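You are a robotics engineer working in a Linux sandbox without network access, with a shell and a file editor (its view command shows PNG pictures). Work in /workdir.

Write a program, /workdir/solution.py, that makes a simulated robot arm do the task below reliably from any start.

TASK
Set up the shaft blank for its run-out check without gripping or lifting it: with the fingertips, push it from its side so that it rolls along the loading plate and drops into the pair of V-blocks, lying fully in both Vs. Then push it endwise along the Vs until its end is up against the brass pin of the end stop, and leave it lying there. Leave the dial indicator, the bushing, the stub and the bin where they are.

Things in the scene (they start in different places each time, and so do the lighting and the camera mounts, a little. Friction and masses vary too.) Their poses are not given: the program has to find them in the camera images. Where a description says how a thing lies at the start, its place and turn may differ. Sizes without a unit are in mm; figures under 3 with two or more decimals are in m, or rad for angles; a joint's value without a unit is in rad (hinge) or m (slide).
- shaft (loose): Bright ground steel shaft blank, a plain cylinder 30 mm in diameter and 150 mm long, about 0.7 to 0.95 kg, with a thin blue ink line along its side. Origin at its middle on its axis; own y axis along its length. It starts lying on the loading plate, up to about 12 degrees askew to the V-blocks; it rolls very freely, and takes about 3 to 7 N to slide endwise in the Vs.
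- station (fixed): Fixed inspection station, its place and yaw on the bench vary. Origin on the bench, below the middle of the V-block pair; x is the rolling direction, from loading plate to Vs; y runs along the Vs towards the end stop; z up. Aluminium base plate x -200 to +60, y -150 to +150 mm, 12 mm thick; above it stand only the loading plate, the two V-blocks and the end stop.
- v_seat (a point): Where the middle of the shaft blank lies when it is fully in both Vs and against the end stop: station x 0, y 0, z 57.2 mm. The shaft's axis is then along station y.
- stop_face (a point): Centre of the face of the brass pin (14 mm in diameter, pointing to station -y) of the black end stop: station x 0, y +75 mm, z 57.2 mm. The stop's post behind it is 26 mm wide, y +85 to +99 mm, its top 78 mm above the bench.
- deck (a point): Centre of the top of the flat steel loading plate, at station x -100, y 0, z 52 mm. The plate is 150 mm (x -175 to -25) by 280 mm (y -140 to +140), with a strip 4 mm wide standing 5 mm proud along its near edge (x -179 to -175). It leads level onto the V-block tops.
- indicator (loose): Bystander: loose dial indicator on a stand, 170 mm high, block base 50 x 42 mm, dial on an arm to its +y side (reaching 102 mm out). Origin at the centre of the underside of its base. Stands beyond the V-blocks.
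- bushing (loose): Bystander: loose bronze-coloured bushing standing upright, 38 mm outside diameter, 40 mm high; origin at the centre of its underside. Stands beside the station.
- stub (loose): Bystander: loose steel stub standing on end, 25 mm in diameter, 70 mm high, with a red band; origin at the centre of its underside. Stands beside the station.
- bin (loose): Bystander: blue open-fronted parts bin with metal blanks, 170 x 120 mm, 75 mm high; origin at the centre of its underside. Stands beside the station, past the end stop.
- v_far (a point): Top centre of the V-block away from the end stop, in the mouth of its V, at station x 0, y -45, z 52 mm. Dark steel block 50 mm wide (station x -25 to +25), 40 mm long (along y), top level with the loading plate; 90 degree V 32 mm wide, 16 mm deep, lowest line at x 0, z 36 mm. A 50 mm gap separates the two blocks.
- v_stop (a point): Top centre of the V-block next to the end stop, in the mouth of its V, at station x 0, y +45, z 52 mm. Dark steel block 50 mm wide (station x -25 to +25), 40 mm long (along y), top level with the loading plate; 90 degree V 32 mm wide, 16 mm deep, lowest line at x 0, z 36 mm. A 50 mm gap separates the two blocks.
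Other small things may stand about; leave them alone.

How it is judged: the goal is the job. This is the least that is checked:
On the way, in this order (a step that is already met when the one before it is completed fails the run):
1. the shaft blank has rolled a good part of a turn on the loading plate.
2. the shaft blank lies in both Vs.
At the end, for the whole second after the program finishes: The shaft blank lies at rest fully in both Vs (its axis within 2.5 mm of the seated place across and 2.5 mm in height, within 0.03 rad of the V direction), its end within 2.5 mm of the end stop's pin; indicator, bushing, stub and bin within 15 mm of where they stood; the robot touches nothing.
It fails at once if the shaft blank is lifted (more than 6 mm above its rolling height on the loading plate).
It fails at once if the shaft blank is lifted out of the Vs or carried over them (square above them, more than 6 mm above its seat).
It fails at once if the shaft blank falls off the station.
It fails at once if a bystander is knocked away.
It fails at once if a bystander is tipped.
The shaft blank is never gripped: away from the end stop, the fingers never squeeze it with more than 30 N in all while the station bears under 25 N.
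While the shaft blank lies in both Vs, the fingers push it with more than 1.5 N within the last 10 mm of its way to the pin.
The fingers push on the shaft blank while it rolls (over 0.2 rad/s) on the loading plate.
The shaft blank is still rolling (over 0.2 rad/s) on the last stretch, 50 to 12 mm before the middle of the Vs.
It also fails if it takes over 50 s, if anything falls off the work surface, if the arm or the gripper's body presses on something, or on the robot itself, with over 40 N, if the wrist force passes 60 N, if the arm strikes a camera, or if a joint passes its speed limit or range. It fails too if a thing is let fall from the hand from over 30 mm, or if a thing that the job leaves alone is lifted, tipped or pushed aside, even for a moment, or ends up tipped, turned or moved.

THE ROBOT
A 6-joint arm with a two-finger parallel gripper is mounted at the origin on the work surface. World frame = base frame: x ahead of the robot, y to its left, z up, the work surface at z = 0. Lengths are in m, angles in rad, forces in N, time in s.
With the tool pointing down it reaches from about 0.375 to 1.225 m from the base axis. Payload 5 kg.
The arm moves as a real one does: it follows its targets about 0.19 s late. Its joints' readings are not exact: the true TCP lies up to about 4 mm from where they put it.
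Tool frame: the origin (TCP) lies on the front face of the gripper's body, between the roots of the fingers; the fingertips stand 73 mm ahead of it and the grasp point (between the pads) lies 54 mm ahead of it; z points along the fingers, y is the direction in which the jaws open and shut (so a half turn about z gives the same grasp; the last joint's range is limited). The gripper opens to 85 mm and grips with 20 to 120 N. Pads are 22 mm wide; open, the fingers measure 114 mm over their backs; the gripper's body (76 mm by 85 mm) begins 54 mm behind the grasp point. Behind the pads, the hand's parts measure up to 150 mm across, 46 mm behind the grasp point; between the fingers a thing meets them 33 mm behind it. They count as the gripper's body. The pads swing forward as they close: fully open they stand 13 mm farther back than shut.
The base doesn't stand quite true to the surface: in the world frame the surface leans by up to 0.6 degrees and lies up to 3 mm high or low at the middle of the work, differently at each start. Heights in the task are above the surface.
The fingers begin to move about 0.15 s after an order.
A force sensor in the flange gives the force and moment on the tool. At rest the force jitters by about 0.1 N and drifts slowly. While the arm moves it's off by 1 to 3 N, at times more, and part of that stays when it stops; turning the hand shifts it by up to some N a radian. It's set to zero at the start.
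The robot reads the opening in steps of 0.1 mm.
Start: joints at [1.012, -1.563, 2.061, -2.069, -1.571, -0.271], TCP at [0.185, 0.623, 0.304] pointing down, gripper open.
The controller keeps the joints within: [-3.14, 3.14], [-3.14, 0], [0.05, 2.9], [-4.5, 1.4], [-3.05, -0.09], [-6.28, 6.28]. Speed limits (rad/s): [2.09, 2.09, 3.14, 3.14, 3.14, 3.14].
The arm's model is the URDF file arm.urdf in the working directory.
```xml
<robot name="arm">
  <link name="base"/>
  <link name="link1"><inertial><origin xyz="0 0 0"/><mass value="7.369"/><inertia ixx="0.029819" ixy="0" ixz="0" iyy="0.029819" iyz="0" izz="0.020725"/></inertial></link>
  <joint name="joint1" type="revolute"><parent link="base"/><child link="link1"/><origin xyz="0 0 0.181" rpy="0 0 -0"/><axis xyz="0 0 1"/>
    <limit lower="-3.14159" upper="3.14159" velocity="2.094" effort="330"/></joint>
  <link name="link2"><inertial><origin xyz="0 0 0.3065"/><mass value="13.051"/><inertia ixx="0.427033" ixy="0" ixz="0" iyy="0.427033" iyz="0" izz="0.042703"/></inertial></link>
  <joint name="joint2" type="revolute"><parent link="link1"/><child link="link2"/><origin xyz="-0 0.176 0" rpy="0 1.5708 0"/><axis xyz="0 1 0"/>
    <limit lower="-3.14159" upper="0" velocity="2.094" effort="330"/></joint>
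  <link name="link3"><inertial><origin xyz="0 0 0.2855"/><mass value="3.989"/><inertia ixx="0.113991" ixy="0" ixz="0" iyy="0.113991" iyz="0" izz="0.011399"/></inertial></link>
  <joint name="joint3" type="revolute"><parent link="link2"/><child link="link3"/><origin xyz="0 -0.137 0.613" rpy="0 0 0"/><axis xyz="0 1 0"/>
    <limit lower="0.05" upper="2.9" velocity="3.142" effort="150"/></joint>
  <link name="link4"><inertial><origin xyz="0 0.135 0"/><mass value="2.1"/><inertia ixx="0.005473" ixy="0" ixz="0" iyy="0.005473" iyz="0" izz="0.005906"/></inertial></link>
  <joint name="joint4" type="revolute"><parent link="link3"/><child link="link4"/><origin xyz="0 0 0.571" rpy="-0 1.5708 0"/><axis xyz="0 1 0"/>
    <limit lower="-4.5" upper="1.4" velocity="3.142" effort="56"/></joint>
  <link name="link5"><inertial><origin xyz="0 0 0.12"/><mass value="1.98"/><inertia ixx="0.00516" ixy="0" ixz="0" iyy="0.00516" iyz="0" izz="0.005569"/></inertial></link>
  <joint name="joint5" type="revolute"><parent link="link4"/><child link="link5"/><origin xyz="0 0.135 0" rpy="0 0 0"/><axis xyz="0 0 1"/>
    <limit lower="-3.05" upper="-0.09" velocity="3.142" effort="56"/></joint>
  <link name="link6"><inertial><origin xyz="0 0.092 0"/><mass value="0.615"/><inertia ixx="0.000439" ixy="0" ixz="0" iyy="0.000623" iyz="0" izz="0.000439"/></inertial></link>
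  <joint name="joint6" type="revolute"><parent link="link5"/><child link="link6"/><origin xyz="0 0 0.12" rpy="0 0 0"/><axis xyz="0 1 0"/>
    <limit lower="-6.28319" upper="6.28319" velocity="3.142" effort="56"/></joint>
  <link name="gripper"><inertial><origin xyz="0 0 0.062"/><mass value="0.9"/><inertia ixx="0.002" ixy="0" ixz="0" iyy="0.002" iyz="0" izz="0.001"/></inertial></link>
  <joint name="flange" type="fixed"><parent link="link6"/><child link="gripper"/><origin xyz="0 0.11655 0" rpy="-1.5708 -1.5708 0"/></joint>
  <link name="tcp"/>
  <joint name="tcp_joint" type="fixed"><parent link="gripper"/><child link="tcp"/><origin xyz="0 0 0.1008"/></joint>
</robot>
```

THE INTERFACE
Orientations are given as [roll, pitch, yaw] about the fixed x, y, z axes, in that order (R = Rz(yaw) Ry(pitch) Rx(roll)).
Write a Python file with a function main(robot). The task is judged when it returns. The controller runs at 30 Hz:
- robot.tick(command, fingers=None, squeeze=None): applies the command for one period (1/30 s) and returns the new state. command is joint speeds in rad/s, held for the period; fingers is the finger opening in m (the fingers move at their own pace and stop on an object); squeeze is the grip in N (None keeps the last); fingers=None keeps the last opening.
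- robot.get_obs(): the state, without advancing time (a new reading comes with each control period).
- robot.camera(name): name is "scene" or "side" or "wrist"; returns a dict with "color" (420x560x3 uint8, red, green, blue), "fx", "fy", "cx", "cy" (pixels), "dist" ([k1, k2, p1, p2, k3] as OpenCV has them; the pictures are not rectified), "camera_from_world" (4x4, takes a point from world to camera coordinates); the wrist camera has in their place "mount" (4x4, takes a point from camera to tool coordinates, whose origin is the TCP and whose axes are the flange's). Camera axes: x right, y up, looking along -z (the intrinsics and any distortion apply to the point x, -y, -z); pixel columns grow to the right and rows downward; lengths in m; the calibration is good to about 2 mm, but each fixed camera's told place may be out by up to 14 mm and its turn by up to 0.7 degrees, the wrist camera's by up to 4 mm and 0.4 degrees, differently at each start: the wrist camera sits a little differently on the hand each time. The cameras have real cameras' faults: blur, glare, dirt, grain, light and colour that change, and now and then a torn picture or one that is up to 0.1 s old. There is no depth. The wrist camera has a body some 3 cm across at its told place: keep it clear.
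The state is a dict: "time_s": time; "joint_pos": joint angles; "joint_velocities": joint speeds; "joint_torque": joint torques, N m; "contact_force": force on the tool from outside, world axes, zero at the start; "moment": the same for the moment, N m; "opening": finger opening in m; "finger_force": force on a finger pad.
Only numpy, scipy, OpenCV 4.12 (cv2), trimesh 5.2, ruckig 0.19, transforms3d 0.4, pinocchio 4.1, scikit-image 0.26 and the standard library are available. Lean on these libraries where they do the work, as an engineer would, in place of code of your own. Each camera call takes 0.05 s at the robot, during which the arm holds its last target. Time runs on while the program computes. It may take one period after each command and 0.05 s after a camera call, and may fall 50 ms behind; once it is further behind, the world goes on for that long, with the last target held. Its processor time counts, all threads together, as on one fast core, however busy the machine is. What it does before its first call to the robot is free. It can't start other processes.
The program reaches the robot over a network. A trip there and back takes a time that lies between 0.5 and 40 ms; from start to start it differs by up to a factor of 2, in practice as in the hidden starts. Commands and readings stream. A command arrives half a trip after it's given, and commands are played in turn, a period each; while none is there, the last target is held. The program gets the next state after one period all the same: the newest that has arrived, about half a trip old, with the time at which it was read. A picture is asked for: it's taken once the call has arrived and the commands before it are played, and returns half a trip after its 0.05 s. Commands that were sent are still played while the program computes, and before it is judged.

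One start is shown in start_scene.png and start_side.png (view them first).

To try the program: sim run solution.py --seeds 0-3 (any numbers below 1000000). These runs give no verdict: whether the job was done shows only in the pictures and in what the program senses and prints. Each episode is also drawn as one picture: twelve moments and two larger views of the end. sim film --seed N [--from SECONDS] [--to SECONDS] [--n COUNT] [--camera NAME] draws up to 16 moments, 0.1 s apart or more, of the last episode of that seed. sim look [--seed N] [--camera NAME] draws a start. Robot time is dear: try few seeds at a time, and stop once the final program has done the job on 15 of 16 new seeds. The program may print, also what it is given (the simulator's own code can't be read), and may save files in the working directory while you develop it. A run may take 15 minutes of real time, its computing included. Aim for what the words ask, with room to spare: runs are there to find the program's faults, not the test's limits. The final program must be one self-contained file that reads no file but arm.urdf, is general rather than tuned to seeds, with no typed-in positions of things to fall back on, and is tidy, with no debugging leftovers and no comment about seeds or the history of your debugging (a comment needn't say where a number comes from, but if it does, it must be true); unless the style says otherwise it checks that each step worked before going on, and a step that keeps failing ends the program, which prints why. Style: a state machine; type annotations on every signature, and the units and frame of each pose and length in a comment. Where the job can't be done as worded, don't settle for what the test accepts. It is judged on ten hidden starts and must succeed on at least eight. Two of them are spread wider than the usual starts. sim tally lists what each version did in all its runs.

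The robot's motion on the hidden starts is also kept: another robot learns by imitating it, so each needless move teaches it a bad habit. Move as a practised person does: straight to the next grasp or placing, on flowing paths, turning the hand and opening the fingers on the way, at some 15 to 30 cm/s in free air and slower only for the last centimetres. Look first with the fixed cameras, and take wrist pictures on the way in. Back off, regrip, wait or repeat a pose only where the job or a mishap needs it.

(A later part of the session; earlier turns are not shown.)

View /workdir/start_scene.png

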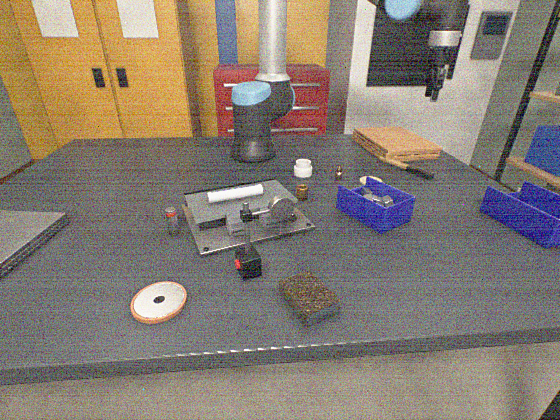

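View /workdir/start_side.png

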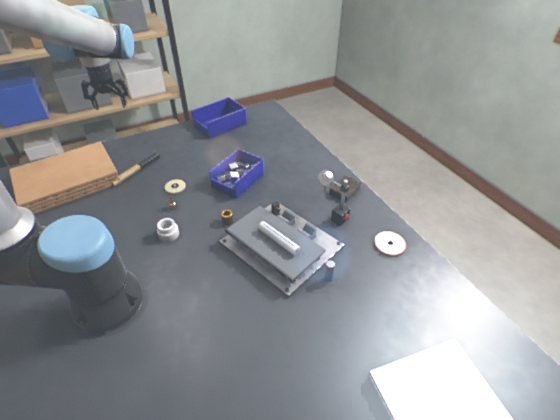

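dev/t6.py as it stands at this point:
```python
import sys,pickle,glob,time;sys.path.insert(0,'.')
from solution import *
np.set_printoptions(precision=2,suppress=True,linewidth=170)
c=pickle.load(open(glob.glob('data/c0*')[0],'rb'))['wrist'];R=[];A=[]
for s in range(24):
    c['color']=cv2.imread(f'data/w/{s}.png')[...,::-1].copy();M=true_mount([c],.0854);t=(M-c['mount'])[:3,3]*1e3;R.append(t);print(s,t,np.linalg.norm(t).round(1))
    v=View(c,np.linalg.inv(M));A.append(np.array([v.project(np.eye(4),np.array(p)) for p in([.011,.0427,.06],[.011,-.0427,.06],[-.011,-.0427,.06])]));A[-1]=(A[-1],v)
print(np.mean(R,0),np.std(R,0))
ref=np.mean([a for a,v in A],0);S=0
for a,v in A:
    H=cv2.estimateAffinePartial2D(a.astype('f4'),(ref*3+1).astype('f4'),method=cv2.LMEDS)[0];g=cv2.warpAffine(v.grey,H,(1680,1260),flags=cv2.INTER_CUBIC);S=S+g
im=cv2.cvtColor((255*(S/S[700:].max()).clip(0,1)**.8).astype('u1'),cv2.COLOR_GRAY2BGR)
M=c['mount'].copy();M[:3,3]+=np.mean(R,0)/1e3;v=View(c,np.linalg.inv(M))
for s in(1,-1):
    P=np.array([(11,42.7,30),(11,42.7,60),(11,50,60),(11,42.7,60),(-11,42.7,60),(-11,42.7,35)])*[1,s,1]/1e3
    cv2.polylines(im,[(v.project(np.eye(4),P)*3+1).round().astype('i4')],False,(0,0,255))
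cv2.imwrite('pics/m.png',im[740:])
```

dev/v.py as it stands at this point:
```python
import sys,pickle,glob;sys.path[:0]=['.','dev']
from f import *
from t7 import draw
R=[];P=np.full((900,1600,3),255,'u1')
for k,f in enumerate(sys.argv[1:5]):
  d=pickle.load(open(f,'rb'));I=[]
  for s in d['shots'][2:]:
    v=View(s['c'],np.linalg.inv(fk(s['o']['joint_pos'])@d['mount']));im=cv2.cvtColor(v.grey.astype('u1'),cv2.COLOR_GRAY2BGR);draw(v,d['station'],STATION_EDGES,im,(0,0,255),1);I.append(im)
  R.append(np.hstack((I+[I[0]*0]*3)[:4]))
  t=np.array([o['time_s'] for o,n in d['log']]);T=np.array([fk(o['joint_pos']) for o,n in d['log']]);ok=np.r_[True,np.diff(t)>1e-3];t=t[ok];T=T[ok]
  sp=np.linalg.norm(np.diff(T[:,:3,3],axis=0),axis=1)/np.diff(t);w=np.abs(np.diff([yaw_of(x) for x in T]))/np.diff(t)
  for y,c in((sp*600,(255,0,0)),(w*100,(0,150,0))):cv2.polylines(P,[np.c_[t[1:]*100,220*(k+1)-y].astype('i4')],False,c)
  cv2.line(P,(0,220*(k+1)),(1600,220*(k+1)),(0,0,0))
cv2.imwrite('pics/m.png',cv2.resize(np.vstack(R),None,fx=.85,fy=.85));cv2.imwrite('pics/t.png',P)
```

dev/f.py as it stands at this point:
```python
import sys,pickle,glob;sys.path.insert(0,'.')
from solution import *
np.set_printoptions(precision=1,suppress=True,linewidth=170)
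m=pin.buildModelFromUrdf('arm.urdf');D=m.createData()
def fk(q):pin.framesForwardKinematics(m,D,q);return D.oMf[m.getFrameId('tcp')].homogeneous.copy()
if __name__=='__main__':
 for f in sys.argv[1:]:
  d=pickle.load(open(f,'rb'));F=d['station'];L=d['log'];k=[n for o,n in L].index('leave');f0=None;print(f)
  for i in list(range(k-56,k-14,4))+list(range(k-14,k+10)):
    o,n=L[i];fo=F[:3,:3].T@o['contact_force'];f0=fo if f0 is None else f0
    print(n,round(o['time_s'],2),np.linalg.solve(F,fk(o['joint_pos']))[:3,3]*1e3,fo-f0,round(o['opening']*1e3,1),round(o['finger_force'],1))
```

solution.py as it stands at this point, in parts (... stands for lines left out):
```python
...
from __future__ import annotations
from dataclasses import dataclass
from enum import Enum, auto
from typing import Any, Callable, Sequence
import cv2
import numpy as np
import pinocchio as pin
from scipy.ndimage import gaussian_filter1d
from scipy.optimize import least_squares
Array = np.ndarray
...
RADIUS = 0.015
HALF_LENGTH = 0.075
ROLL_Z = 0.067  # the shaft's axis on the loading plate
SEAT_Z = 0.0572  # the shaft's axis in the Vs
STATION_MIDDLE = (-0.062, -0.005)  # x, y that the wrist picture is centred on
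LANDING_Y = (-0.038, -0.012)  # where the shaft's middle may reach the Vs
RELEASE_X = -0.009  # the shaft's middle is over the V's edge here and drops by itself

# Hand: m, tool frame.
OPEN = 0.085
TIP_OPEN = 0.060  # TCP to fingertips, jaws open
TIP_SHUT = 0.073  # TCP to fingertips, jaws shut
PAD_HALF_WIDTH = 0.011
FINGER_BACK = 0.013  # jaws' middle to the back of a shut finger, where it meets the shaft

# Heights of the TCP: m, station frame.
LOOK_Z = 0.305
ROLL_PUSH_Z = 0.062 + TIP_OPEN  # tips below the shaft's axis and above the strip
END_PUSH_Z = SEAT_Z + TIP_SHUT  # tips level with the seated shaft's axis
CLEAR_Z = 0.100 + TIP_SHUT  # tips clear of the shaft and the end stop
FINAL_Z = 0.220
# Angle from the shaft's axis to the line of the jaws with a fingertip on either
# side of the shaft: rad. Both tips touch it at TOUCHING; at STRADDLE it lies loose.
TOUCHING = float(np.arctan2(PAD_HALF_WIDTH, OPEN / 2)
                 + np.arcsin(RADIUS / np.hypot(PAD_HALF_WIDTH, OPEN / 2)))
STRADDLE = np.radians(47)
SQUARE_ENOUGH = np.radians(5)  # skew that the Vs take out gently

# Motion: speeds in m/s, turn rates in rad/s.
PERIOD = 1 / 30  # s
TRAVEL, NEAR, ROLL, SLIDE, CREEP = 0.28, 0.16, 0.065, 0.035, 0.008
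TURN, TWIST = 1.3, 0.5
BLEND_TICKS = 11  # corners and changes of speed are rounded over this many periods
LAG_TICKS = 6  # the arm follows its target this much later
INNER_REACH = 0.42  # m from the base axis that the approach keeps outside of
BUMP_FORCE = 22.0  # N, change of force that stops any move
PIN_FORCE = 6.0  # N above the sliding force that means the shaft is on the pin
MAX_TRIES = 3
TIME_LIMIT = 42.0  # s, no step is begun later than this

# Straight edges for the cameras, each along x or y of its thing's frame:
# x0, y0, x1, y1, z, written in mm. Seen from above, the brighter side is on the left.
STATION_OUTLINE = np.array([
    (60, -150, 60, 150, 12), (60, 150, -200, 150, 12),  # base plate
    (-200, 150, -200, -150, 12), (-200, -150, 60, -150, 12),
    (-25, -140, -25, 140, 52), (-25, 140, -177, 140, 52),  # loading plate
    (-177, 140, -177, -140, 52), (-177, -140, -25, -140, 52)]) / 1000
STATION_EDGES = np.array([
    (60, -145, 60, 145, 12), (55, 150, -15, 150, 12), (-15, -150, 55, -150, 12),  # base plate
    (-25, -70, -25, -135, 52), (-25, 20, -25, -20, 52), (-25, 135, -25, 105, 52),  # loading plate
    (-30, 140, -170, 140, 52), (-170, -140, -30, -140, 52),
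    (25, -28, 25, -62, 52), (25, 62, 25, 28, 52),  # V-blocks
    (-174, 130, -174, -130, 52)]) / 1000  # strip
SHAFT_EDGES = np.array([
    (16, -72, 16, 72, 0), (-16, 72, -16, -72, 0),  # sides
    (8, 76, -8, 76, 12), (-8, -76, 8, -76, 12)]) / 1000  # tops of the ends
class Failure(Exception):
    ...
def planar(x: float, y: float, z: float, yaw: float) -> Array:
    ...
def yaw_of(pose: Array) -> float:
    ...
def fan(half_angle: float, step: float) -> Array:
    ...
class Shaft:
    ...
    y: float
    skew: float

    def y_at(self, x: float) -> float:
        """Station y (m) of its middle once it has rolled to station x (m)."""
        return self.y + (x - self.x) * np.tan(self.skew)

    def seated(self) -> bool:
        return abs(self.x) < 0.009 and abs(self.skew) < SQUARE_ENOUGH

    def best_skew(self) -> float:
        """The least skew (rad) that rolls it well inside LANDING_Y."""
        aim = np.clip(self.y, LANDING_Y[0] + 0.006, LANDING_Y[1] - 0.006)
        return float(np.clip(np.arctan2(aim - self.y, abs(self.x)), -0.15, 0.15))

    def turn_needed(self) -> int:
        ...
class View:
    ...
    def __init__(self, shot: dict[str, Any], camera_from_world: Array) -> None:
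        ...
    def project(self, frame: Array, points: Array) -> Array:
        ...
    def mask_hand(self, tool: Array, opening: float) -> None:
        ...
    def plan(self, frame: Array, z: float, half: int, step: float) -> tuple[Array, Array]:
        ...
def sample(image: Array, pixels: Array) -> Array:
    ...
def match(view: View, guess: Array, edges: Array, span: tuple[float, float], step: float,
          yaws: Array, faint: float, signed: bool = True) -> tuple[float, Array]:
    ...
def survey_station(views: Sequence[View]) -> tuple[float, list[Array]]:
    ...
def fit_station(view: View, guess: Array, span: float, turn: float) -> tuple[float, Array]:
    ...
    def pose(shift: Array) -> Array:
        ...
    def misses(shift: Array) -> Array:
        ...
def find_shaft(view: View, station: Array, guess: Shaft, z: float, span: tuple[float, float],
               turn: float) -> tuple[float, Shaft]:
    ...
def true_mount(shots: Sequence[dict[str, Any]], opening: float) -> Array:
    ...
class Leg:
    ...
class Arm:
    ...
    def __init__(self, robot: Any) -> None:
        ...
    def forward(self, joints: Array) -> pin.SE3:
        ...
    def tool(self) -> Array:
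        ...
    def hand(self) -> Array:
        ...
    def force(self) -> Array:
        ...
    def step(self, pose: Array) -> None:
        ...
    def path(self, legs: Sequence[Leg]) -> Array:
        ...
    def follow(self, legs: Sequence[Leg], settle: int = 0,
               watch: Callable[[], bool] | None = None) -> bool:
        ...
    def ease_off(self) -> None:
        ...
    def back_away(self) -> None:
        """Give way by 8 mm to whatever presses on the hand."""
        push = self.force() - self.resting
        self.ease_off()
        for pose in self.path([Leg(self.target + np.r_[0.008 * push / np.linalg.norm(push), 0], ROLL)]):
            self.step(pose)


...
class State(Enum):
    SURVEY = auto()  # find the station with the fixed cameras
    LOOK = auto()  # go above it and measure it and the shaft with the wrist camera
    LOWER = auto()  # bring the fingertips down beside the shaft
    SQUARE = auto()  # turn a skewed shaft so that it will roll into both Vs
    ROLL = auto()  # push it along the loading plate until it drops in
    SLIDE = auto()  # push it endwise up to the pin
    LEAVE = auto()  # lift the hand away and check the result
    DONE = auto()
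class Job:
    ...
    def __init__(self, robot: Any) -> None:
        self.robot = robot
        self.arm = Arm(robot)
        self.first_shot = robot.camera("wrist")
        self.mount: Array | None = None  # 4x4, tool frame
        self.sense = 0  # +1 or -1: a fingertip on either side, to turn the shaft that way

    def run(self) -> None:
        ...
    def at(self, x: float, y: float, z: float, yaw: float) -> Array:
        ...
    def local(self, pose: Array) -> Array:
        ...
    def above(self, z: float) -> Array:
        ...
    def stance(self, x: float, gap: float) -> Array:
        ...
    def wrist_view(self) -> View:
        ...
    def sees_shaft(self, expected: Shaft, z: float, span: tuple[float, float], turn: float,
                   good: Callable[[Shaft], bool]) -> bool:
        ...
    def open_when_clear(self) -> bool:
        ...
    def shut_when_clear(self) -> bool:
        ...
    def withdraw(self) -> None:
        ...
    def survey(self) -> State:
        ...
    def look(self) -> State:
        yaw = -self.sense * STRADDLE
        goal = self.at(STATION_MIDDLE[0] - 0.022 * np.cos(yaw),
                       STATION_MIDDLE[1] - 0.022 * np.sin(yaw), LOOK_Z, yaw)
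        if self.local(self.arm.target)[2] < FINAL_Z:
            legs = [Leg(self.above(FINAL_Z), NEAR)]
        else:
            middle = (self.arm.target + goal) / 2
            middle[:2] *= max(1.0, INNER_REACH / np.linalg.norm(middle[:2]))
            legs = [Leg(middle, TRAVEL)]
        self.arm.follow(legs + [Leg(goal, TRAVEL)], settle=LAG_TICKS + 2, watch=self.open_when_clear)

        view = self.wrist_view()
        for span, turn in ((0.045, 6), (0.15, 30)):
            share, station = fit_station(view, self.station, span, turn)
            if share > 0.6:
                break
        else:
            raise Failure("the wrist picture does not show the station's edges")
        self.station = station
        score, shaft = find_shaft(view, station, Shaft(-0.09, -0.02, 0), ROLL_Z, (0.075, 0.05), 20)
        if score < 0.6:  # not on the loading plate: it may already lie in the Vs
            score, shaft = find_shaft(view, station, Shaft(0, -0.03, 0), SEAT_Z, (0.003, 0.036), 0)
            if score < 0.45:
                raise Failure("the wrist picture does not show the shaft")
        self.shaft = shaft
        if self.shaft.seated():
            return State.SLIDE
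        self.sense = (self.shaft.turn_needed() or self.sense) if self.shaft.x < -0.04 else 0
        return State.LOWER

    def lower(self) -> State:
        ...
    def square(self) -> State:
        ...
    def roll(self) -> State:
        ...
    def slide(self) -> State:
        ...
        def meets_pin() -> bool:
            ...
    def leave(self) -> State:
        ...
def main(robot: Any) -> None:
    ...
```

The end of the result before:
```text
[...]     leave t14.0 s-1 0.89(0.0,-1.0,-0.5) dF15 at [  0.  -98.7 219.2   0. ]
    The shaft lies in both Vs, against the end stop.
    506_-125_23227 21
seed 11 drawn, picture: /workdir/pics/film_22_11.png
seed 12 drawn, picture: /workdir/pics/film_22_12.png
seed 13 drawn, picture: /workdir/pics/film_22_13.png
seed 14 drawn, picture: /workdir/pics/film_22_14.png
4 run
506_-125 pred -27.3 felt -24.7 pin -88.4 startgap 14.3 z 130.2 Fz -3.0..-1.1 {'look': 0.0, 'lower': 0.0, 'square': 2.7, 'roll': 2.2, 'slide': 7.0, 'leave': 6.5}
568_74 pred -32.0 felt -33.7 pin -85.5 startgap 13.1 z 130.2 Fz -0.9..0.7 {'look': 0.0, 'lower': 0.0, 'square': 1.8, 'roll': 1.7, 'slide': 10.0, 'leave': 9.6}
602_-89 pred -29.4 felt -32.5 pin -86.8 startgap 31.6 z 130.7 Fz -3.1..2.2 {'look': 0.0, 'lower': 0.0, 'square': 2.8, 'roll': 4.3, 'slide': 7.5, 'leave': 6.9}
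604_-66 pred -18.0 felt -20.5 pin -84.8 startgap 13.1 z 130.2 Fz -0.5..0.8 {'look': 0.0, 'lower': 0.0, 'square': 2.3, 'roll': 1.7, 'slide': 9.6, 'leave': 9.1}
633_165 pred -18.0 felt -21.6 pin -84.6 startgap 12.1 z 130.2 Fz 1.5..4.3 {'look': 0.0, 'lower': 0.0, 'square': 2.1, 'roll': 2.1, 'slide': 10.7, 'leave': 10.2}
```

```bash
cd /workdir; python3 dev/t6.py | tail -1; python3 - <<'E'
import pickle,glob,numpy as np
for f in sorted(glob.glob('data/r_*')+glob.glob('data/old/r_*')):
    d=pickle.load(open(f,'rb'));print(f,((d['mount']-d['shots'][0]['c']['mount'])[:3,3]*1e3).round(1))
E
sed -n '/^def true_mount/,/^# ----/p' solution.py
```

```text
[2.94 1.08 0.17] [1.6  1.47 1.53]
data/old/r_518_131_23099.pkl [3.1 2.5 0.5]
data/old/r_545_55_23020.pkl [-0.8  0.  -2.2]
data/old/r_584_-144_23100.pkl [ 4.4  3.3 -2.2]
data/old/r_611_121_23022.pkl [2.3 1.9 0.3]
data/old/r_612_120_23099.pkl [2.3 1.9 0.3]
data/old/r_614_-142_23024.pkl [ 2.  -0.5  2.4]
data/old/r_647_-70_23101.pkl [ 2.3 -0.8  0.3]
data/r_506_-125_23227.pkl [3.9 0.  0.5]
data/r_568_74_23226.pkl [0.9 1.3 1.8]
data/r_602_-89_23210.pkl [1.9 0.8 1.2]
data/r_604_-66_23226.pkl [ 5.5 -0.2 -1.6]
data/r_633_165_23227.pkl [ 2.3 -1.1  1.1]
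def true_mount(shots: Sequence[dict[str, Any]], opening: float) -> Array:
    """The wrist camera's mount (4x4, tool frame), shifted so that the pads' outlines fit."""
    mount = shots[0]["mount"]
    views = [View(shot, np.linalg.inv(mount)) for shot in shots]
    x, y, z = PAD_HALF_WIDTH - 0.0005, opening / 2 + 0.001, TIP_OPEN  # corners are rounded
    lines = np.array([[(x, y + 0.001, z), (x, y + 0.006, z)],  # m, tool frame
                      [(x - 0.003, y, z), (0.003 - x, y, z)],
                      [(-x, y, z - 0.003), (-x, y, z - 0.020)],
                      [(x, y + 0.002, z - 0.003), (x, y + 0.002, z - 0.030)]])
    lines = np.concatenate([lines, lines * (1, -1, 1)])
    points = np.linspace(lines[:, 0], lines[:, 1], 8, axis=1)
    along = np.diff(views[0].project(np.eye(4), lines), axis=1)
    normals = along[..., ::-1] * (1, -1) / np.linalg.norm(along, axis=2, keepdims=True)
    images = [cv2.GaussianBlur(view.grey, (0, 0), 1.0) for view in views]
    shift = np.zeros(3)
    for reach, count in ((0.005, 13), (0.001, 9)):
        axis = np.linspace(-reach, reach, count)
        trials = shift + np.array(np.meshgrid(axis, axis, axis)).reshape(3, -1).T
        pixels = views[0].project(np.eye(4), points - trials[:, None, None])
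        score = -np.sum((trials / 0.004) ** 2, axis=1)
        for image in images:
            contrast = sample(image, pixels + normals) - sample(image, pixels - normals)
            score += np.sqrt(np.abs(contrast.mean(axis=2))).sum(axis=1) / len(images)
        shift = trials[np.argmax(score)]
    return planar(*shift, 0) @ mount


# ---------------------------------------------------------------- motion
```

```bash
cd /workdir; python3 - <<'E'
s=open('solution.py').read()
def rep(a,b):
    global s
    assert s.count(a)==1,a
    s=s.replace(a,b)
rep("    x, y, z = PAD_HALF_WIDTH - 0.0005, opening / 2 + 0.001, TIP_OPEN  # corners are rounded\n","    x, y, z = PAD_HALF_WIDTH - 0.0005, opening / 2, TIP_OPEN\n")
rep("-0.030)]])" if False else "z - 0.030)]])\n","z - 0.030)]]) + OUTLINE_OFFSET\n")
rep("FINGER_BACK = ","OUTLINE_OFFSET = (-0.0027, 0.001, 0.0)  # from the +y pad's nominal edges to its outline in pictures\nFINGER_BACK = ")
rep("FINGER_BACK = 0.013","FINGER_BACK = 0.012")
rep("# Motion: speeds in m/s, turn rates in rad/s.\nPERIOD = 1 / 30  # s\nTRAVEL, NEAR, ROLL, SLIDE, CREEP = 0.28, 0.16, 0.065, 0.035, 0.008\nTURN, TWIST = 1.3, 0.5\n",
"""# Motion.
PERIOD = 1 / 30  # s
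TRAVEL = 0.28  # m/s, in free air
NEAR = 0.18  # m/s, just above the station
ROLL = 0.065  # m/s, rolling the shaft or about to touch it
SLIDE = 0.035  # m/s, sliding it endwise
CREEP = 0.008  # m/s, meeting the pin
TURN = 1.3  # rad/s, turning the hand in free air
TWIST = 0.5  # rad/s, turning the shaft
""")
rep("""        for pose in self.path([Leg(self.target + np.r_[0.008 * push / np.linalg.norm(push), 0], ROLL)]):
""","""        clear = self.target + np.r_[0.008 * push / np.linalg.norm(push), 0]
        for pose in self.path([Leg(clear, ROLL)]):
""")
rep("""        self.arm.follow(legs + [Leg(goal, TRAVEL)], settle=LAG_TICKS + 2, watch=self.open_when_clear)
""","""        self.arm.follow(legs + [Leg(goal, TRAVEL)], settle=LAG_TICKS + 2,
                        watch=self.open_when_clear)
""")
rep("""        self.first_shot = robot.camera("wrist")
""","""        self.first_shot = robot.camera("wrist")  # the pads against a second background
""")
rep('''    def seated(self) -> bool:
''','''    def seated(self) -> bool:
        """Whether it lies in the Vs, as nearly as a close-up picture can tell."""
''')
rep("""        self.sense = (self.shaft.turn_needed() or self.sense) if self.shaft.x < -0.04 else 0
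""","""        room_to_turn = shaft.x < -0.04
        self.sense = (shaft.turn_needed() or self.sense) if room_to_turn else 0
""")
rep("""        self.sense = 0  # +1 or -1: a fingertip on either side, to turn the shaft that way
""","""        # +1 or -1: a fingertip on either side of the shaft, to turn it left or right.
        # 0: both fingertips behind it.
        self.sense = 0
""")
open('solution.py','w').write(s)
E
python3 dev/t6.py | tail -1; awk 'length>100' solution.py; sed -n '/^class Job/,$p' solution.py; sim run solution.py --seeds 100-103
```

```text
[0.26 1.08 0.15] [1.6  1.47 1.56]
class Job:
    """The state machine: each step checks its own result and names the next state."""

    station: Array  # 4x4, world
    shaft: Shaft

    def __init__(self, robot: Any) -> None:
        self.robot = robot
        self.arm = Arm(robot)
        self.first_shot = robot.camera("wrist")  # the pads against a second background
        self.mount: Array | None = None  # 4x4, tool frame
        # +1 or -1: a fingertip on either side of the shaft, to turn it left or right.
        # 0: both fingertips behind it.
        self.sense = 0

    def run(self) -> None:
        steps = {State.SURVEY: self.survey, State.LOOK: self.look, State.LOWER: self.lower,
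                 State.SQUARE: self.square, State.ROLL: self.roll, State.SLIDE: self.slide,
                 State.LEAVE: self.leave}
        tries = dict.fromkeys(steps, 0)
        state, reason = State.SURVEY, "it keeps having to be repeated"
        while state is not State.DONE:
            if tries[state] >= MAX_TRIES + (state is State.LOOK):
                print(f"Giving up at {state.name}: {reason}.")
                return
            if self.arm.state["time_s"] > TIME_LIMIT:
                print(f"Giving up at {state.name}: out of time.")
                return
            tries[state] += 1
            try:
                state = steps[state]()
            except Failure as failure:
                reason = str(failure)
                print(f"{state.name} failed: {reason}.")
                state = State.SURVEY if state is State.SURVEY else State.LOOK
        print("The shaft lies in both Vs, against the end stop.")

    def at(self, x: float, y: float, z: float, yaw: float) -> Array:
        """The world hand pose for one given in the station frame (m, rad)."""
        return np.r_[(self.station @ (x, y, z, 1))[:3], yaw_of(self.station) + yaw]

    def local(self, pose: Array) -> Array:
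        """The station-frame hand pose for one given in the world frame."""
        return np.r_[np.linalg.solve(self.station, np.r_[pose[:3], 1])[:3],
                     pose[3] - yaw_of(self.station)]

    def above(self, z: float) -> Array:
        """The world hand pose straight above the present one, at station height z (m)."""
        x, y, _, yaw = self.local(self.arm.target)
        return self.at(x, y, z, yaw)

    def stance(self, x: float, gap: float) -> Array:
        """The world hand pose that is gap (m) short of pushing the shaft at station x (m)."""
        skew = self.shaft.skew
        yaw = skew - self.sense * STRADDLE if self.sense else 0.0
        angle = abs(yaw - skew)
        lead = (OPEN / 2) * np.sin(angle) * (-1 if self.sense else 1)
        back = RADIUS + PAD_HALF_WIDTH * np.cos(angle) + lead + gap
        return self.at(x - back * np.cos(skew), self.shaft.y_at(x) - back * np.sin(skew),
                       ROLL_PUSH_Z, yaw)

    def wrist_view(self) -> View:
        """A wrist picture; the hand must be about at rest."""
        shot = self.robot.camera("wrist")
        self.arm.state = self.robot.get_obs()
        tool, opening = self.arm.tool(), self.arm.state["opening"]
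        if self.mount is None:
            self.mount = true_mount([self.first_shot, shot], opening)
        view = View(shot, np.linalg.inv(tool @ self.mount))
        view.mask_hand(tool, opening)
        return view

    def sees_shaft(self, expected: Shaft, z: float, span: tuple[float, float], turn: float,
                   good: Callable[[Shaft], bool]) -> bool:
        """Whether a wrist picture, or a second one, shows the shaft lying as good asks.

        The other arguments are those of find_shaft.
        """
        for _ in range(2):
            score, shaft = find_shaft(self.wrist_view(), self.station, expected, z, span, turn)
            if score > 0.2 and good(shaft):
                return True
        return False

    def open_when_clear(self) -> bool:
        """A watch for Arm.follow that opens the jaws once the hand is high enough."""
        if self.local(self.arm.hand())[2] > CLEAR_Z:
            self.arm.fingers = OPEN
        return False

    def shut_when_clear(self) -> bool:
        """A watch for Arm.follow that shuts the jaws once the tips are above the shaft."""
        if self.local(self.arm.hand())[2] > ROLL_PUSH_Z + 0.015:
            self.arm.fingers = 0.0
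        return False

    def withdraw(self) -> None:
        """Take the fingers off the shaft's end and lift the hand."""
        y = self.local(self.arm.target)[1] - 0.010
        self.arm.follow([Leg(self.at(0, y, END_PUSH_Z, 0), ROLL),
                         Leg(self.at(0, y, FINAL_Z, 0), NEAR)], settle=LAG_TICKS)

    def survey(self) -> State:
        shots = [self.robot.camera(name) for name in ("side", "scene")]
        views = [View(shot, shot["camera_from_world"]) for shot in shots]
        score, poses = survey_station(views)
        if score < 0.4:
            raise Failure("the fixed cameras do not show the station")
        self.station = planar(*np.mean([np.r_[pose[:3, 3], yaw_of(pose)] for pose in poses], 0))
        _, self.shaft = find_shaft(views[0], poses[0], Shaft(-0.1, -0.02, 0), ROLL_Z,
                                   (0.06, 0.05), 20)
        self.sense = self.shaft.turn_needed()
        return State.LOOK

    def look(self) -> State:
        yaw = -self.sense * STRADDLE
        goal = self.at(STATION_MIDDLE[0] - 0.022 * np.cos(yaw),
                       STATION_MIDDLE[1] - 0.022 * np.sin(yaw), LOOK_Z, yaw)
        if self.local(self.arm.target)[2] < FINAL_Z:
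            legs = [Leg(self.above(FINAL_Z), NEAR)]
        else:
            middle = (self.arm.target + goal) / 2
            middle[:2] *= max(1.0, INNER_REACH / np.linalg.norm(middle[:2]))
            legs = [Leg(middle, TRAVEL)]
        self.arm.follow(legs + [Leg(goal, TRAVEL)], settle=LAG_TICKS + 2,
                        watch=self.open_when_clear)

        view = self.wrist_view()
        for span, turn in ((0.045, 6), (0.15, 30)):
            share, station = fit_station(view, self.station, span, turn)
            if share > 0.6:
                break
        else:
            raise Failure("the wrist picture does not show the station's edges")
        self.station = station
        score, shaft = find_shaft(view, station, Shaft(-0.09, -0.02, 0), ROLL_Z, (0.075, 0.05), 20)
        if score < 0.6:  # not on the loading plate: it may already lie in the Vs
            score, shaft = find_shaft(view, station, Shaft(0, -0.03, 0), SEAT_Z, (0.003, 0.036), 0)
            if score < 0.45:
                raise Failure("the wrist picture does not show the shaft")
        self.shaft = shaft
        if self.shaft.seated():
            return State.SLIDE
        room_to_turn = shaft.x < -0.04
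        self.sense = (shaft.turn_needed() or self.sense) if room_to_turn else 0
        return State.LOWER

    def lower(self) -> State:
        shaft = self.shaft
        if self.sense:
            goal = self.at(shaft.x, shaft.y, ROLL_PUSH_Z, shaft.skew - self.sense * STRADDLE)
        else:
            goal = self.stance(shaft.x, gap=0.008)
        self.arm.follow([Leg(goal + (0, 0, 0.05, 0), TRAVEL), Leg(goal + (0, 0, 0.02, 0), NEAR),
                         Leg(goal, ROLL)])
        return State.SQUARE if self.sense else State.ROLL

    def square(self) -> State:
        loose = self.arm.target
        x, y, skew = self.shaft.x, self.shaft.y, self.shaft.best_skew()
        twisted = self.at(x, y, ROLL_PUSH_Z, skew - self.sense * TOUCHING)
        self.arm.follow([Leg(twisted, ROLL, TWIST)], settle=LAG_TICKS)
        self.shaft = Shaft(x, y, skew)
        if not self.sees_shaft(self.shaft, ROLL_Z, (0.012, 0.003), 12,
                               lambda seen: abs(seen.skew - skew) < SQUARE_ENOUGH):
            self.arm.follow([Leg((loose + twisted) / 2, ROLL, TWIST)])
            raise Failure("the shaft is still askew")
        return State.ROLL

    def roll(self) -> State:
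        under_way = self.stance(min(self.shaft.x + 0.015, RELEASE_X), gap=0.0)
        self.arm.follow([Leg(under_way, ROLL), Leg(self.stance(RELEASE_X, gap=0.0), ROLL)],
                        settle=LAG_TICKS)
        self.shaft = Shaft(0.0, self.shaft.y_at(0.0), 0.0)
        if not self.sees_shaft(Shaft(-0.01, self.shaft.y, 0), SEAT_Z, (0.021, 0.006), 6,
                               Shaft.seated):
            raise Failure("the shaft has not dropped into the Vs")
        return State.SLIDE

    def slide(self) -> State:
        on_pin = -HALF_LENGTH - FINGER_BACK  # TCP y with the shaft on the pin; m, station
        start = on_pin + self.shaft.y - 0.012
        rise = [Leg(self.above(CLEAR_Z), NEAR)] if self.local(self.arm.target)[2] < CLEAR_Z else []
        self.arm.follow(rise + [Leg(self.at(0, start, CLEAR_Z, 0), NEAR),
                                Leg(self.at(0, start, END_PUSH_Z, 0), NEAR)],
                        watch=self.shut_when_clear)
        if self.arm.state["opening"] > 0.01:
            raise Failure("the fingers have not shut")

        pushes: list[float] = []  # N along the Vs, one a period

        def meets_pin() -> bool:
            pushes.append(-self.arm.force() @ self.station[:3, 1])
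            near = self.local(self.arm.hand())[1] > on_pin - 0.007
            return near and pushes[-1] > np.median(pushes[-12:]) + PIN_FORCE

        if not self.arm.follow([Leg(self.at(0, on_pin - 0.005, END_PUSH_Z, 0), SLIDE),
                                Leg(self.at(0, on_pin + 0.010, END_PUSH_Z, 0), CREEP)],
                               watch=meets_pin):
            self.withdraw()
            raise Failure("the shaft was not felt to meet the pin")
        self.arm.ease_off()
        return State.LEAVE

    def leave(self) -> State:
        self.withdraw()
        if not self.sees_shaft(Shaft(0, -0.01, 0), SEAT_Z, (0.009, 0.018), 2,
                               lambda seen: seen.seated() and seen.y > -0.003):
            raise Failure("the shaft is not seen lying against the pin")
        return State.DONE


def main(robot: Any) -> None:
    cv2.setNumThreads(1)
    Job(robot).run()
seed 100: ran (14.61 s, 0.45 s of it while the program computed)
  peaks (forces smoothed over 0.04 s; joint_speed as a share of its limit): {'wrist_N': 18.71, 'joint_speed': 0.32}
  printed:
    The shaft lies in both Vs, against the end stop.
seed 101: ran (13.75 s, 0.53 s of it while the program computed)
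  peaks (forces smoothed over 0.04 s; joint_speed as a share of its limit): {'wrist_N': 14.84, 'joint_speed': 0.27}
  printed:
    The shaft lies in both Vs, against the end stop.
seed 102: ran (13.48 s, 0.54 s of it while the program computed)
  peaks (forces smoothed over 0.04 s; joint_speed as a share of its limit): {'wrist_N': 17.67, 'joint_speed': 0.32}
  printed:
    The shaft lies in both Vs, against the end stop.
seed 103: ran (14.04 s, 0.47 s of it while the program computed)
  peaks (forces smoothed over 0.04 s; joint_speed as a share of its limit): {'wrist_N': 13.63, 'joint_speed': 0.34}
  printed:
    The shaft lies in both Vs, against the end stop.
seed 100 drawn, picture: /workdir/pics/film_26_100.png
seed 101 drawn, picture: /workdir/pics/film_26_101.png
seed 102 drawn, picture: /workdir/pics/film_26_102.png
seed 103 drawn, picture: /workdir/pics/film_26_103.png
4 run
```

```bash
cd /workdir; python3 - <<'E'
s=open('solution.py').read()
def rep(a,b):
    global s
    assert s.count(a)==1,a
    s=s.replace(a,b)
rep("PIN_FORCE = 6.0  # N above the sliding force that means the shaft is on the pin\n","PIN_FORCE = 13.0  # N, least push that means the shaft is on the pin; sliding takes less\nPIN_RISE = 5.0  # N by which the push must also have just risen\n")
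rep("""            return near and pushes[-1] > np.median(pushes[-12:]) + PIN_FORCE
""","""            free, lately = np.median(pushes[:8]), np.median(pushes[-12:])
            return near and pushes[-1] > max(free + PIN_FORCE, lately + PIN_RISE)
""")
open('solution.py','w').write(s)
E
sim run solution.py --seeds 200-203; sim run solution.py --seeds 204-207
```

```text
seed 200: ran (14.07 s, 0.66 s of it while the program computed)
  peaks (forces smoothed over 0.04 s; joint_speed as a share of its limit): {'wrist_N': 19.49, 'joint_speed': 0.29}
  printed:
    LOOK failed: the wrist picture does not show the shaft.
    LOOK failed: the wrist picture does not show the shaft.
    The shaft lies in both Vs, against the end stop.
seed 201: ran (13.26 s, 0.58 s of it while the program computed)
  peaks (forces smoothed over 0.04 s; joint_speed as a share of its limit): {'wrist_N': 17.0, 'joint_speed': 0.26}
  printed:
    The shaft lies in both Vs, against the end stop.
seed 202: ran (15.42 s, 0.53 s of it while the program computed)
  peaks (forces smoothed over 0.04 s; joint_speed as a share of its limit): {'wrist_N': 14.96, 'joint_speed': 0.34}
  printed:
    The shaft lies in both Vs, against the end stop.
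seed 203: ran (13.71 s, 0.53 s of it while the program computed)
  peaks (forces smoothed over 0.04 s; joint_speed as a share of its limit): {'wrist_N': 15.57, 'joint_speed': 0.32}
  printed:
    The shaft lies in both Vs, against the end stop.
seed 200 drawn, picture: /workdir/pics/film_30_200.png
seed 201 drawn, picture: /workdir/pics/film_30_201.png
seed 202 drawn, picture: /workdir/pics/film_30_202.png
seed 203 drawn, picture: /workdir/pics/film_30_203.png
4 run
seed 204: ran (14.87 s, 0.54 s of it while the program computed)
  peaks (forces smoothed over 0.04 s; joint_speed as a share of its limit): {'wrist_N': 16.67, 'joint_speed': 0.48}
  printed:
    The shaft lies in both Vs, against the end stop.
seed 205: ran (15.77 s, 0.57 s of it while the program computed)
  peaks (forces smoothed over 0.04 s; joint_speed as a share of its limit): {'wrist_N': 15.2, 'joint_speed': 0.48}
  printed:
    The shaft lies in both Vs, against the end stop.
seed 206: ran (12.94 s, 0.5 s of it while the program computed)
  peaks (forces smoothed over 0.04 s; joint_speed as a share of its limit): {'wrist_N': 16.36, 'joint_speed': 0.26}
  printed:
    The shaft lies in both Vs, against the end stop.
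seed 207: ran (13.02 s, 0.53 s of it while the program computed)
  peaks (forces smoothed over 0.04 s; joint_speed as a share of its limit): {'wrist_N': 16.15, 'joint_speed': 0.29}
  printed:
    The shaft lies in both Vs, against the end stop.
seed 204 drawn, picture: /workdir/pics/film_34_204.png
seed 205 drawn, picture: /workdir/pics/film_34_205.png
seed 206 drawn, picture: /workdir/pics/film_34_206.png
seed 207 drawn, picture: /workdir/pics/film_34_207.png
4 run
```

```bash
cd /workdir; mv data/r_* data/old; sim run dev/rec.py --seeds 200; python3 dev/v.py data/r_*
```

View /workdir/pics/m.png

```text
seed 200: ran (7.1 s, 0.9 s of it while the program computed)
  peaks (forces smoothed over 0.04 s; joint_speed as a share of its limit): {'wrist_N': 1.36, 'joint_speed': 0.29}
  printed:
    survey t0.0 s0 0.90(-97.6,-28.2,-2.5) 
    look t3.4 s0 st0.94[-2. -5. -3.] 0.49(-95.5,-26.6,-3.5) 0.29(4.0,-53.0,-1.5) dF4 at [-82.8   1.6 307.6  -0.4]
    LOOK failed: the wrist picture does not show the shaft.
    look t4.2 s0 st0.97[-1.  0.  0.] 0.50(-96.2,-26.8,-2.5) 0.29(2.0,-54.0,-1.5) dF1 at [-83.2  -4.8 304.9  -0.2]
    LOOK failed: the wrist picture does not show the shaft.
    look t5.0 s0 st0.95[ 0. -0. -0.] 0.47(-96.5,-26.6,-2.5) 0.27(3.0,-54.0,-1.5) dF1 at [-84.3  -5.  305.1   0.2]
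    LOOK failed: the wrist picture does not show the shaft.
    look t5.7 s0 st0.98[ 0.  0. -0.] 0.49(-96.5,-26.6,-2.5) 0.27(5.0,-54.1,-1.5) dF1 at [-84.   -4.9 305.1   0. ]
    LOOK failed: the wrist picture does not show the shaft.
    Giving up at LOOK: the wrist picture does not show the shaft.
    552_112_23338 -18
seed 200 drawn, picture: /workdir/pics/film_35_200.png
1 run
```

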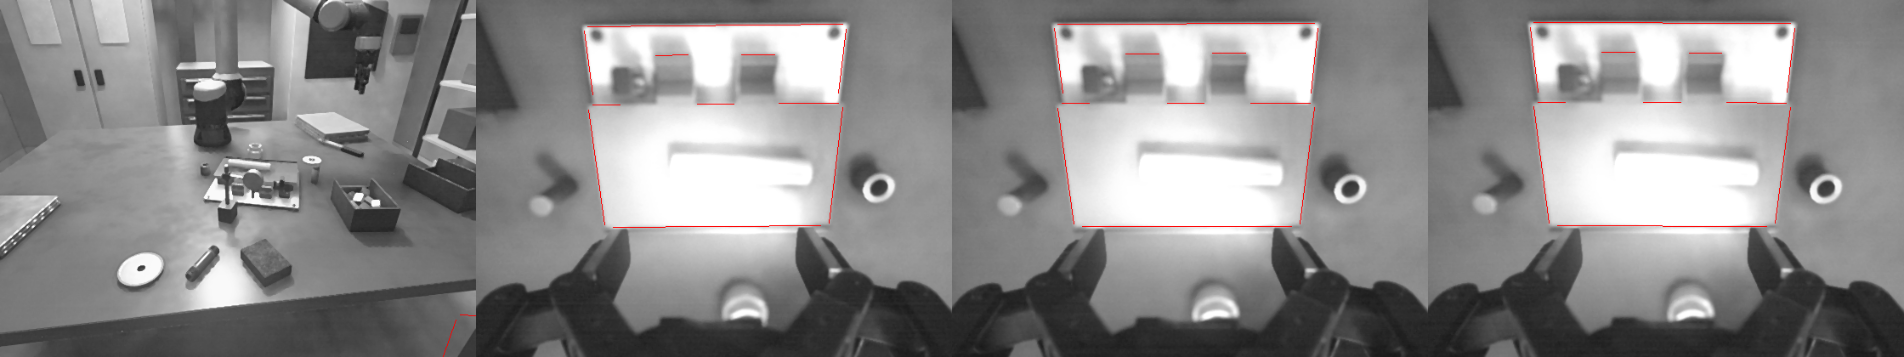

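```bash
cd /workdir; python3 - <<'E'
s=open('solution.py').read()
def rep(a,b):
    global s
    assert s.count(a)==1,a
    s=s.replace(a,b)
a=s.index("        score, shaft = find_shaft(view, station, Shaft(-0.09");b=s.index("        room_to_turn")
s=s[:a]+'''        self.shaft = shaft = locate_shaft(view, station, self.shaft)
        if shaft.seated():
            return State.SLIDE
'''+s[b:]
rep('''def true_mount(''','''def locate_shaft(view: View, station: Array, expected: Shaft) -> Shaft:
    """The shaft in a wrist picture of the whole station (4x4, world).

    A clear match is taken anywhere; one made faint by glare only near where it is expected.
    """
    searches = [  # guess, span (m), turn (degrees), least score
        (Shaft(-0.09, -0.02, 0), (0.075, 0.05), 20, 0.6),
        (expected, (0.009, 0.009), 4, 0.25),
        (Shaft(0, -0.03, 0), (0.003, 0.036), 0, 0.45)]
    for guess, span, turn, least in searches:
        z = SEAT_Z if guess.seated() else ROLL_Z
        score, shaft = find_shaft(view, station, guess, z, span, turn)
        if score > least:
            return shaft
    raise Failure("the wrist picture does not show the shaft")


def true_mount(''')
rep('''        tries = dict.fromkeys(steps, 0)
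''','')
rep("if tries[state]","if self.tries[state]");rep("            tries[state] += 1","            self.tries[state] += 1")
rep('''        self.sense = 0

''','''        self.sense = 0
        self.tries = dict.fromkeys(State, 0)

''')
rep('''        yaw = -self.sense * STRADDLE
        goal''','''        yaw = -self.sense * STRADDLE
        aside = (0.0, 0.05, -0.05)[(self.tries[State.LOOK] - 1) % 3]  # m; a new view moves glare
        goal''')
rep("STATION_MIDDLE[1] - 0.022","STATION_MIDDLE[1] + aside - 0.022")
rep('''            raise Failure("the shaft is still askew")''','''            self.sense = 0
            raise Failure("the shaft is still askew")''')
rep('''        self.arm.ease_off()
        return State.LEAVE''','''        self.arm.ease_off()
        self.shaft = Shaft(0.0, 0.0, 0.0)
        return State.LEAVE''')
open('solution.py','w').write(s)
E
cat > dev/t9.py <<'E'
import sys;sys.path[:0]=['.','dev']
from f import *
import solution as S
# offline: replay first looks with added glare / grain
rng=np.random.default_rng(1);bad=0;n=0;E=[]
for f in sorted(glob.glob('data/r_*')+glob.glob('data/old/r_*')):
  d=pickle.load(open(f,'rb'));s=[s for s in d['shots'] if s['state']=='look'][0];T=fk(s['o']['joint_pos']);ref=None
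  for k in range(9):
    c=dict(s['c']);im=(c['color']/255.)**2.2
    if k:
      Y,X=np.mgrid[:420,:560];g=np.exp(-((X-rng.uniform(180,380))**2+(Y-rng.uniform(60,260))**2)/2/rng.uniform(35,90)**2)*rng.uniform(.3,1.)
      im=im+g[...,None]
    c['color']=(255*im.clip(0,1)**(1/2.2)+rng.normal(0,6*(k>0),im.shape)).clip(0,255).astype('u1')
    v=View(c,np.linalg.inv(T@d['mount']));v.mask_hand(T,.0854);sh,F=fit_station(v,s['st'],.045,6);n+=1
    try:
      if sh<=.6:raise Failure('st %.2f'%sh)
      h=locate_shaft(v,F,Shaft(**s['shaft']))
    except Failure as e:print(f,k,e);continue
    if ref is None:ref=(F,h);print(f,np.array([h.x-s['shaft']['x'],h.y-s['shaft']['y'],(h.skew-s['shaft']['skew'])*.0573])*1e3);continue
    e=np.r_[np.linalg.solve(ref[0],F)[:3,3]*1e3,(h.x-ref[1].x)*1e3,(h.y-ref[1].y)*1e3,(h.skew-ref[1].skew)*57.3];E.append(e)
    if np.abs(e).max()>5:print('  BIG',k,round(sh,2),e)
print(n,np.percentile(np.abs(E),[50,95,100],axis=0))
E
python3 dev/t9.py; sim run dev/rec.py --seeds 200
```

```text
data/old/r_506_-125_23227.pkl [-1.8 -2.3 -0.5]
data/old/r_518_131_23099.pkl [-5.2 -1.9  0. ]
data/old/r_545_55_23020.pkl [-0.5  3.9 -0.5]
data/old/r_568_74_23226.pkl [ 0.4 -2.4  1.5]
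data/old/r_584_-144_23100.pkl [-3.7 -2.9 -0.5]
data/old/r_602_-89_23210.pkl [ 0.3 -0.2  1. ]
data/old/r_604_-66_23226.pkl [-1.1 -5.2  0.5]
data/old/r_611_121_23022.pkl [-1.1 -0.2  2. ]
data/old/r_612_120_23099.pkl [-1.1 -0.2  2. ]
data/old/r_614_-142_23024.pkl [-0.3 -4.3 -0.5]
data/old/r_614_-142_23024.pkl 3 the wrist picture does not show the shaft
data/old/r_633_165_23227.pkl [-2.1 -4.6 -0.5]
data/old/r_647_-70_23101.pkl [-2.3  0.9  0.5]
data/r_552_112_23338.pkl [ 2.1  1.8 -1. ]
data/r_552_112_23338.pkl 1 the wrist picture does not show the shaft
data/r_552_112_23338.pkl 2 the wrist picture does not show the shaft
data/r_552_112_23338.pkl 6 the wrist picture does not show the shaft
117 [[0.1 0.  0.1 0.1 0.5 0. ]
 [0.6 0.2 0.7 1.  2.  0.5]
 [0.8 0.6 1.1 1.9 2.5 1.5]]
seed 200: ran (12.84 s, 0.66 s of it while the program computed)
  peaks (forces smoothed over 0.04 s; joint_speed as a share of its limit): {'wrist_N': 19.32, 'joint_speed': 0.29}
  printed:
    survey t0.0 s0 0.90(-97.6,-28.2,-2.5) 
    look t3.4 s0 st0.94[-2. -5. -3.] 0.49(-95.5,-26.6,-3.5) 0.48(-95.5,-26.4,-3.5) dF4 at [-82.8   1.6 307.6  -0.4]
    lower t4.8 s0 dF3 at [-131.9  -24.1  126.1   -0. ]
    roll t6.9 s0 0.67(-3.0,-28.2,-0.0) dF11 at [-37.9 -29.8 122.    0. ]
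    slide t10.3 s0 dF21 at [  0.1 -89.1 130.2  -0. ]
    leave t11.5 s0 0.74(-4.0,4.0,-0.0) dF22 at [  0.1 -99.3 219.2   0. ]
    The shaft lies in both Vs, against the end stop.
    552_111_23393 -18
seed 200 drawn, picture: /workdir/pics/film_36_200.png
1 run
```

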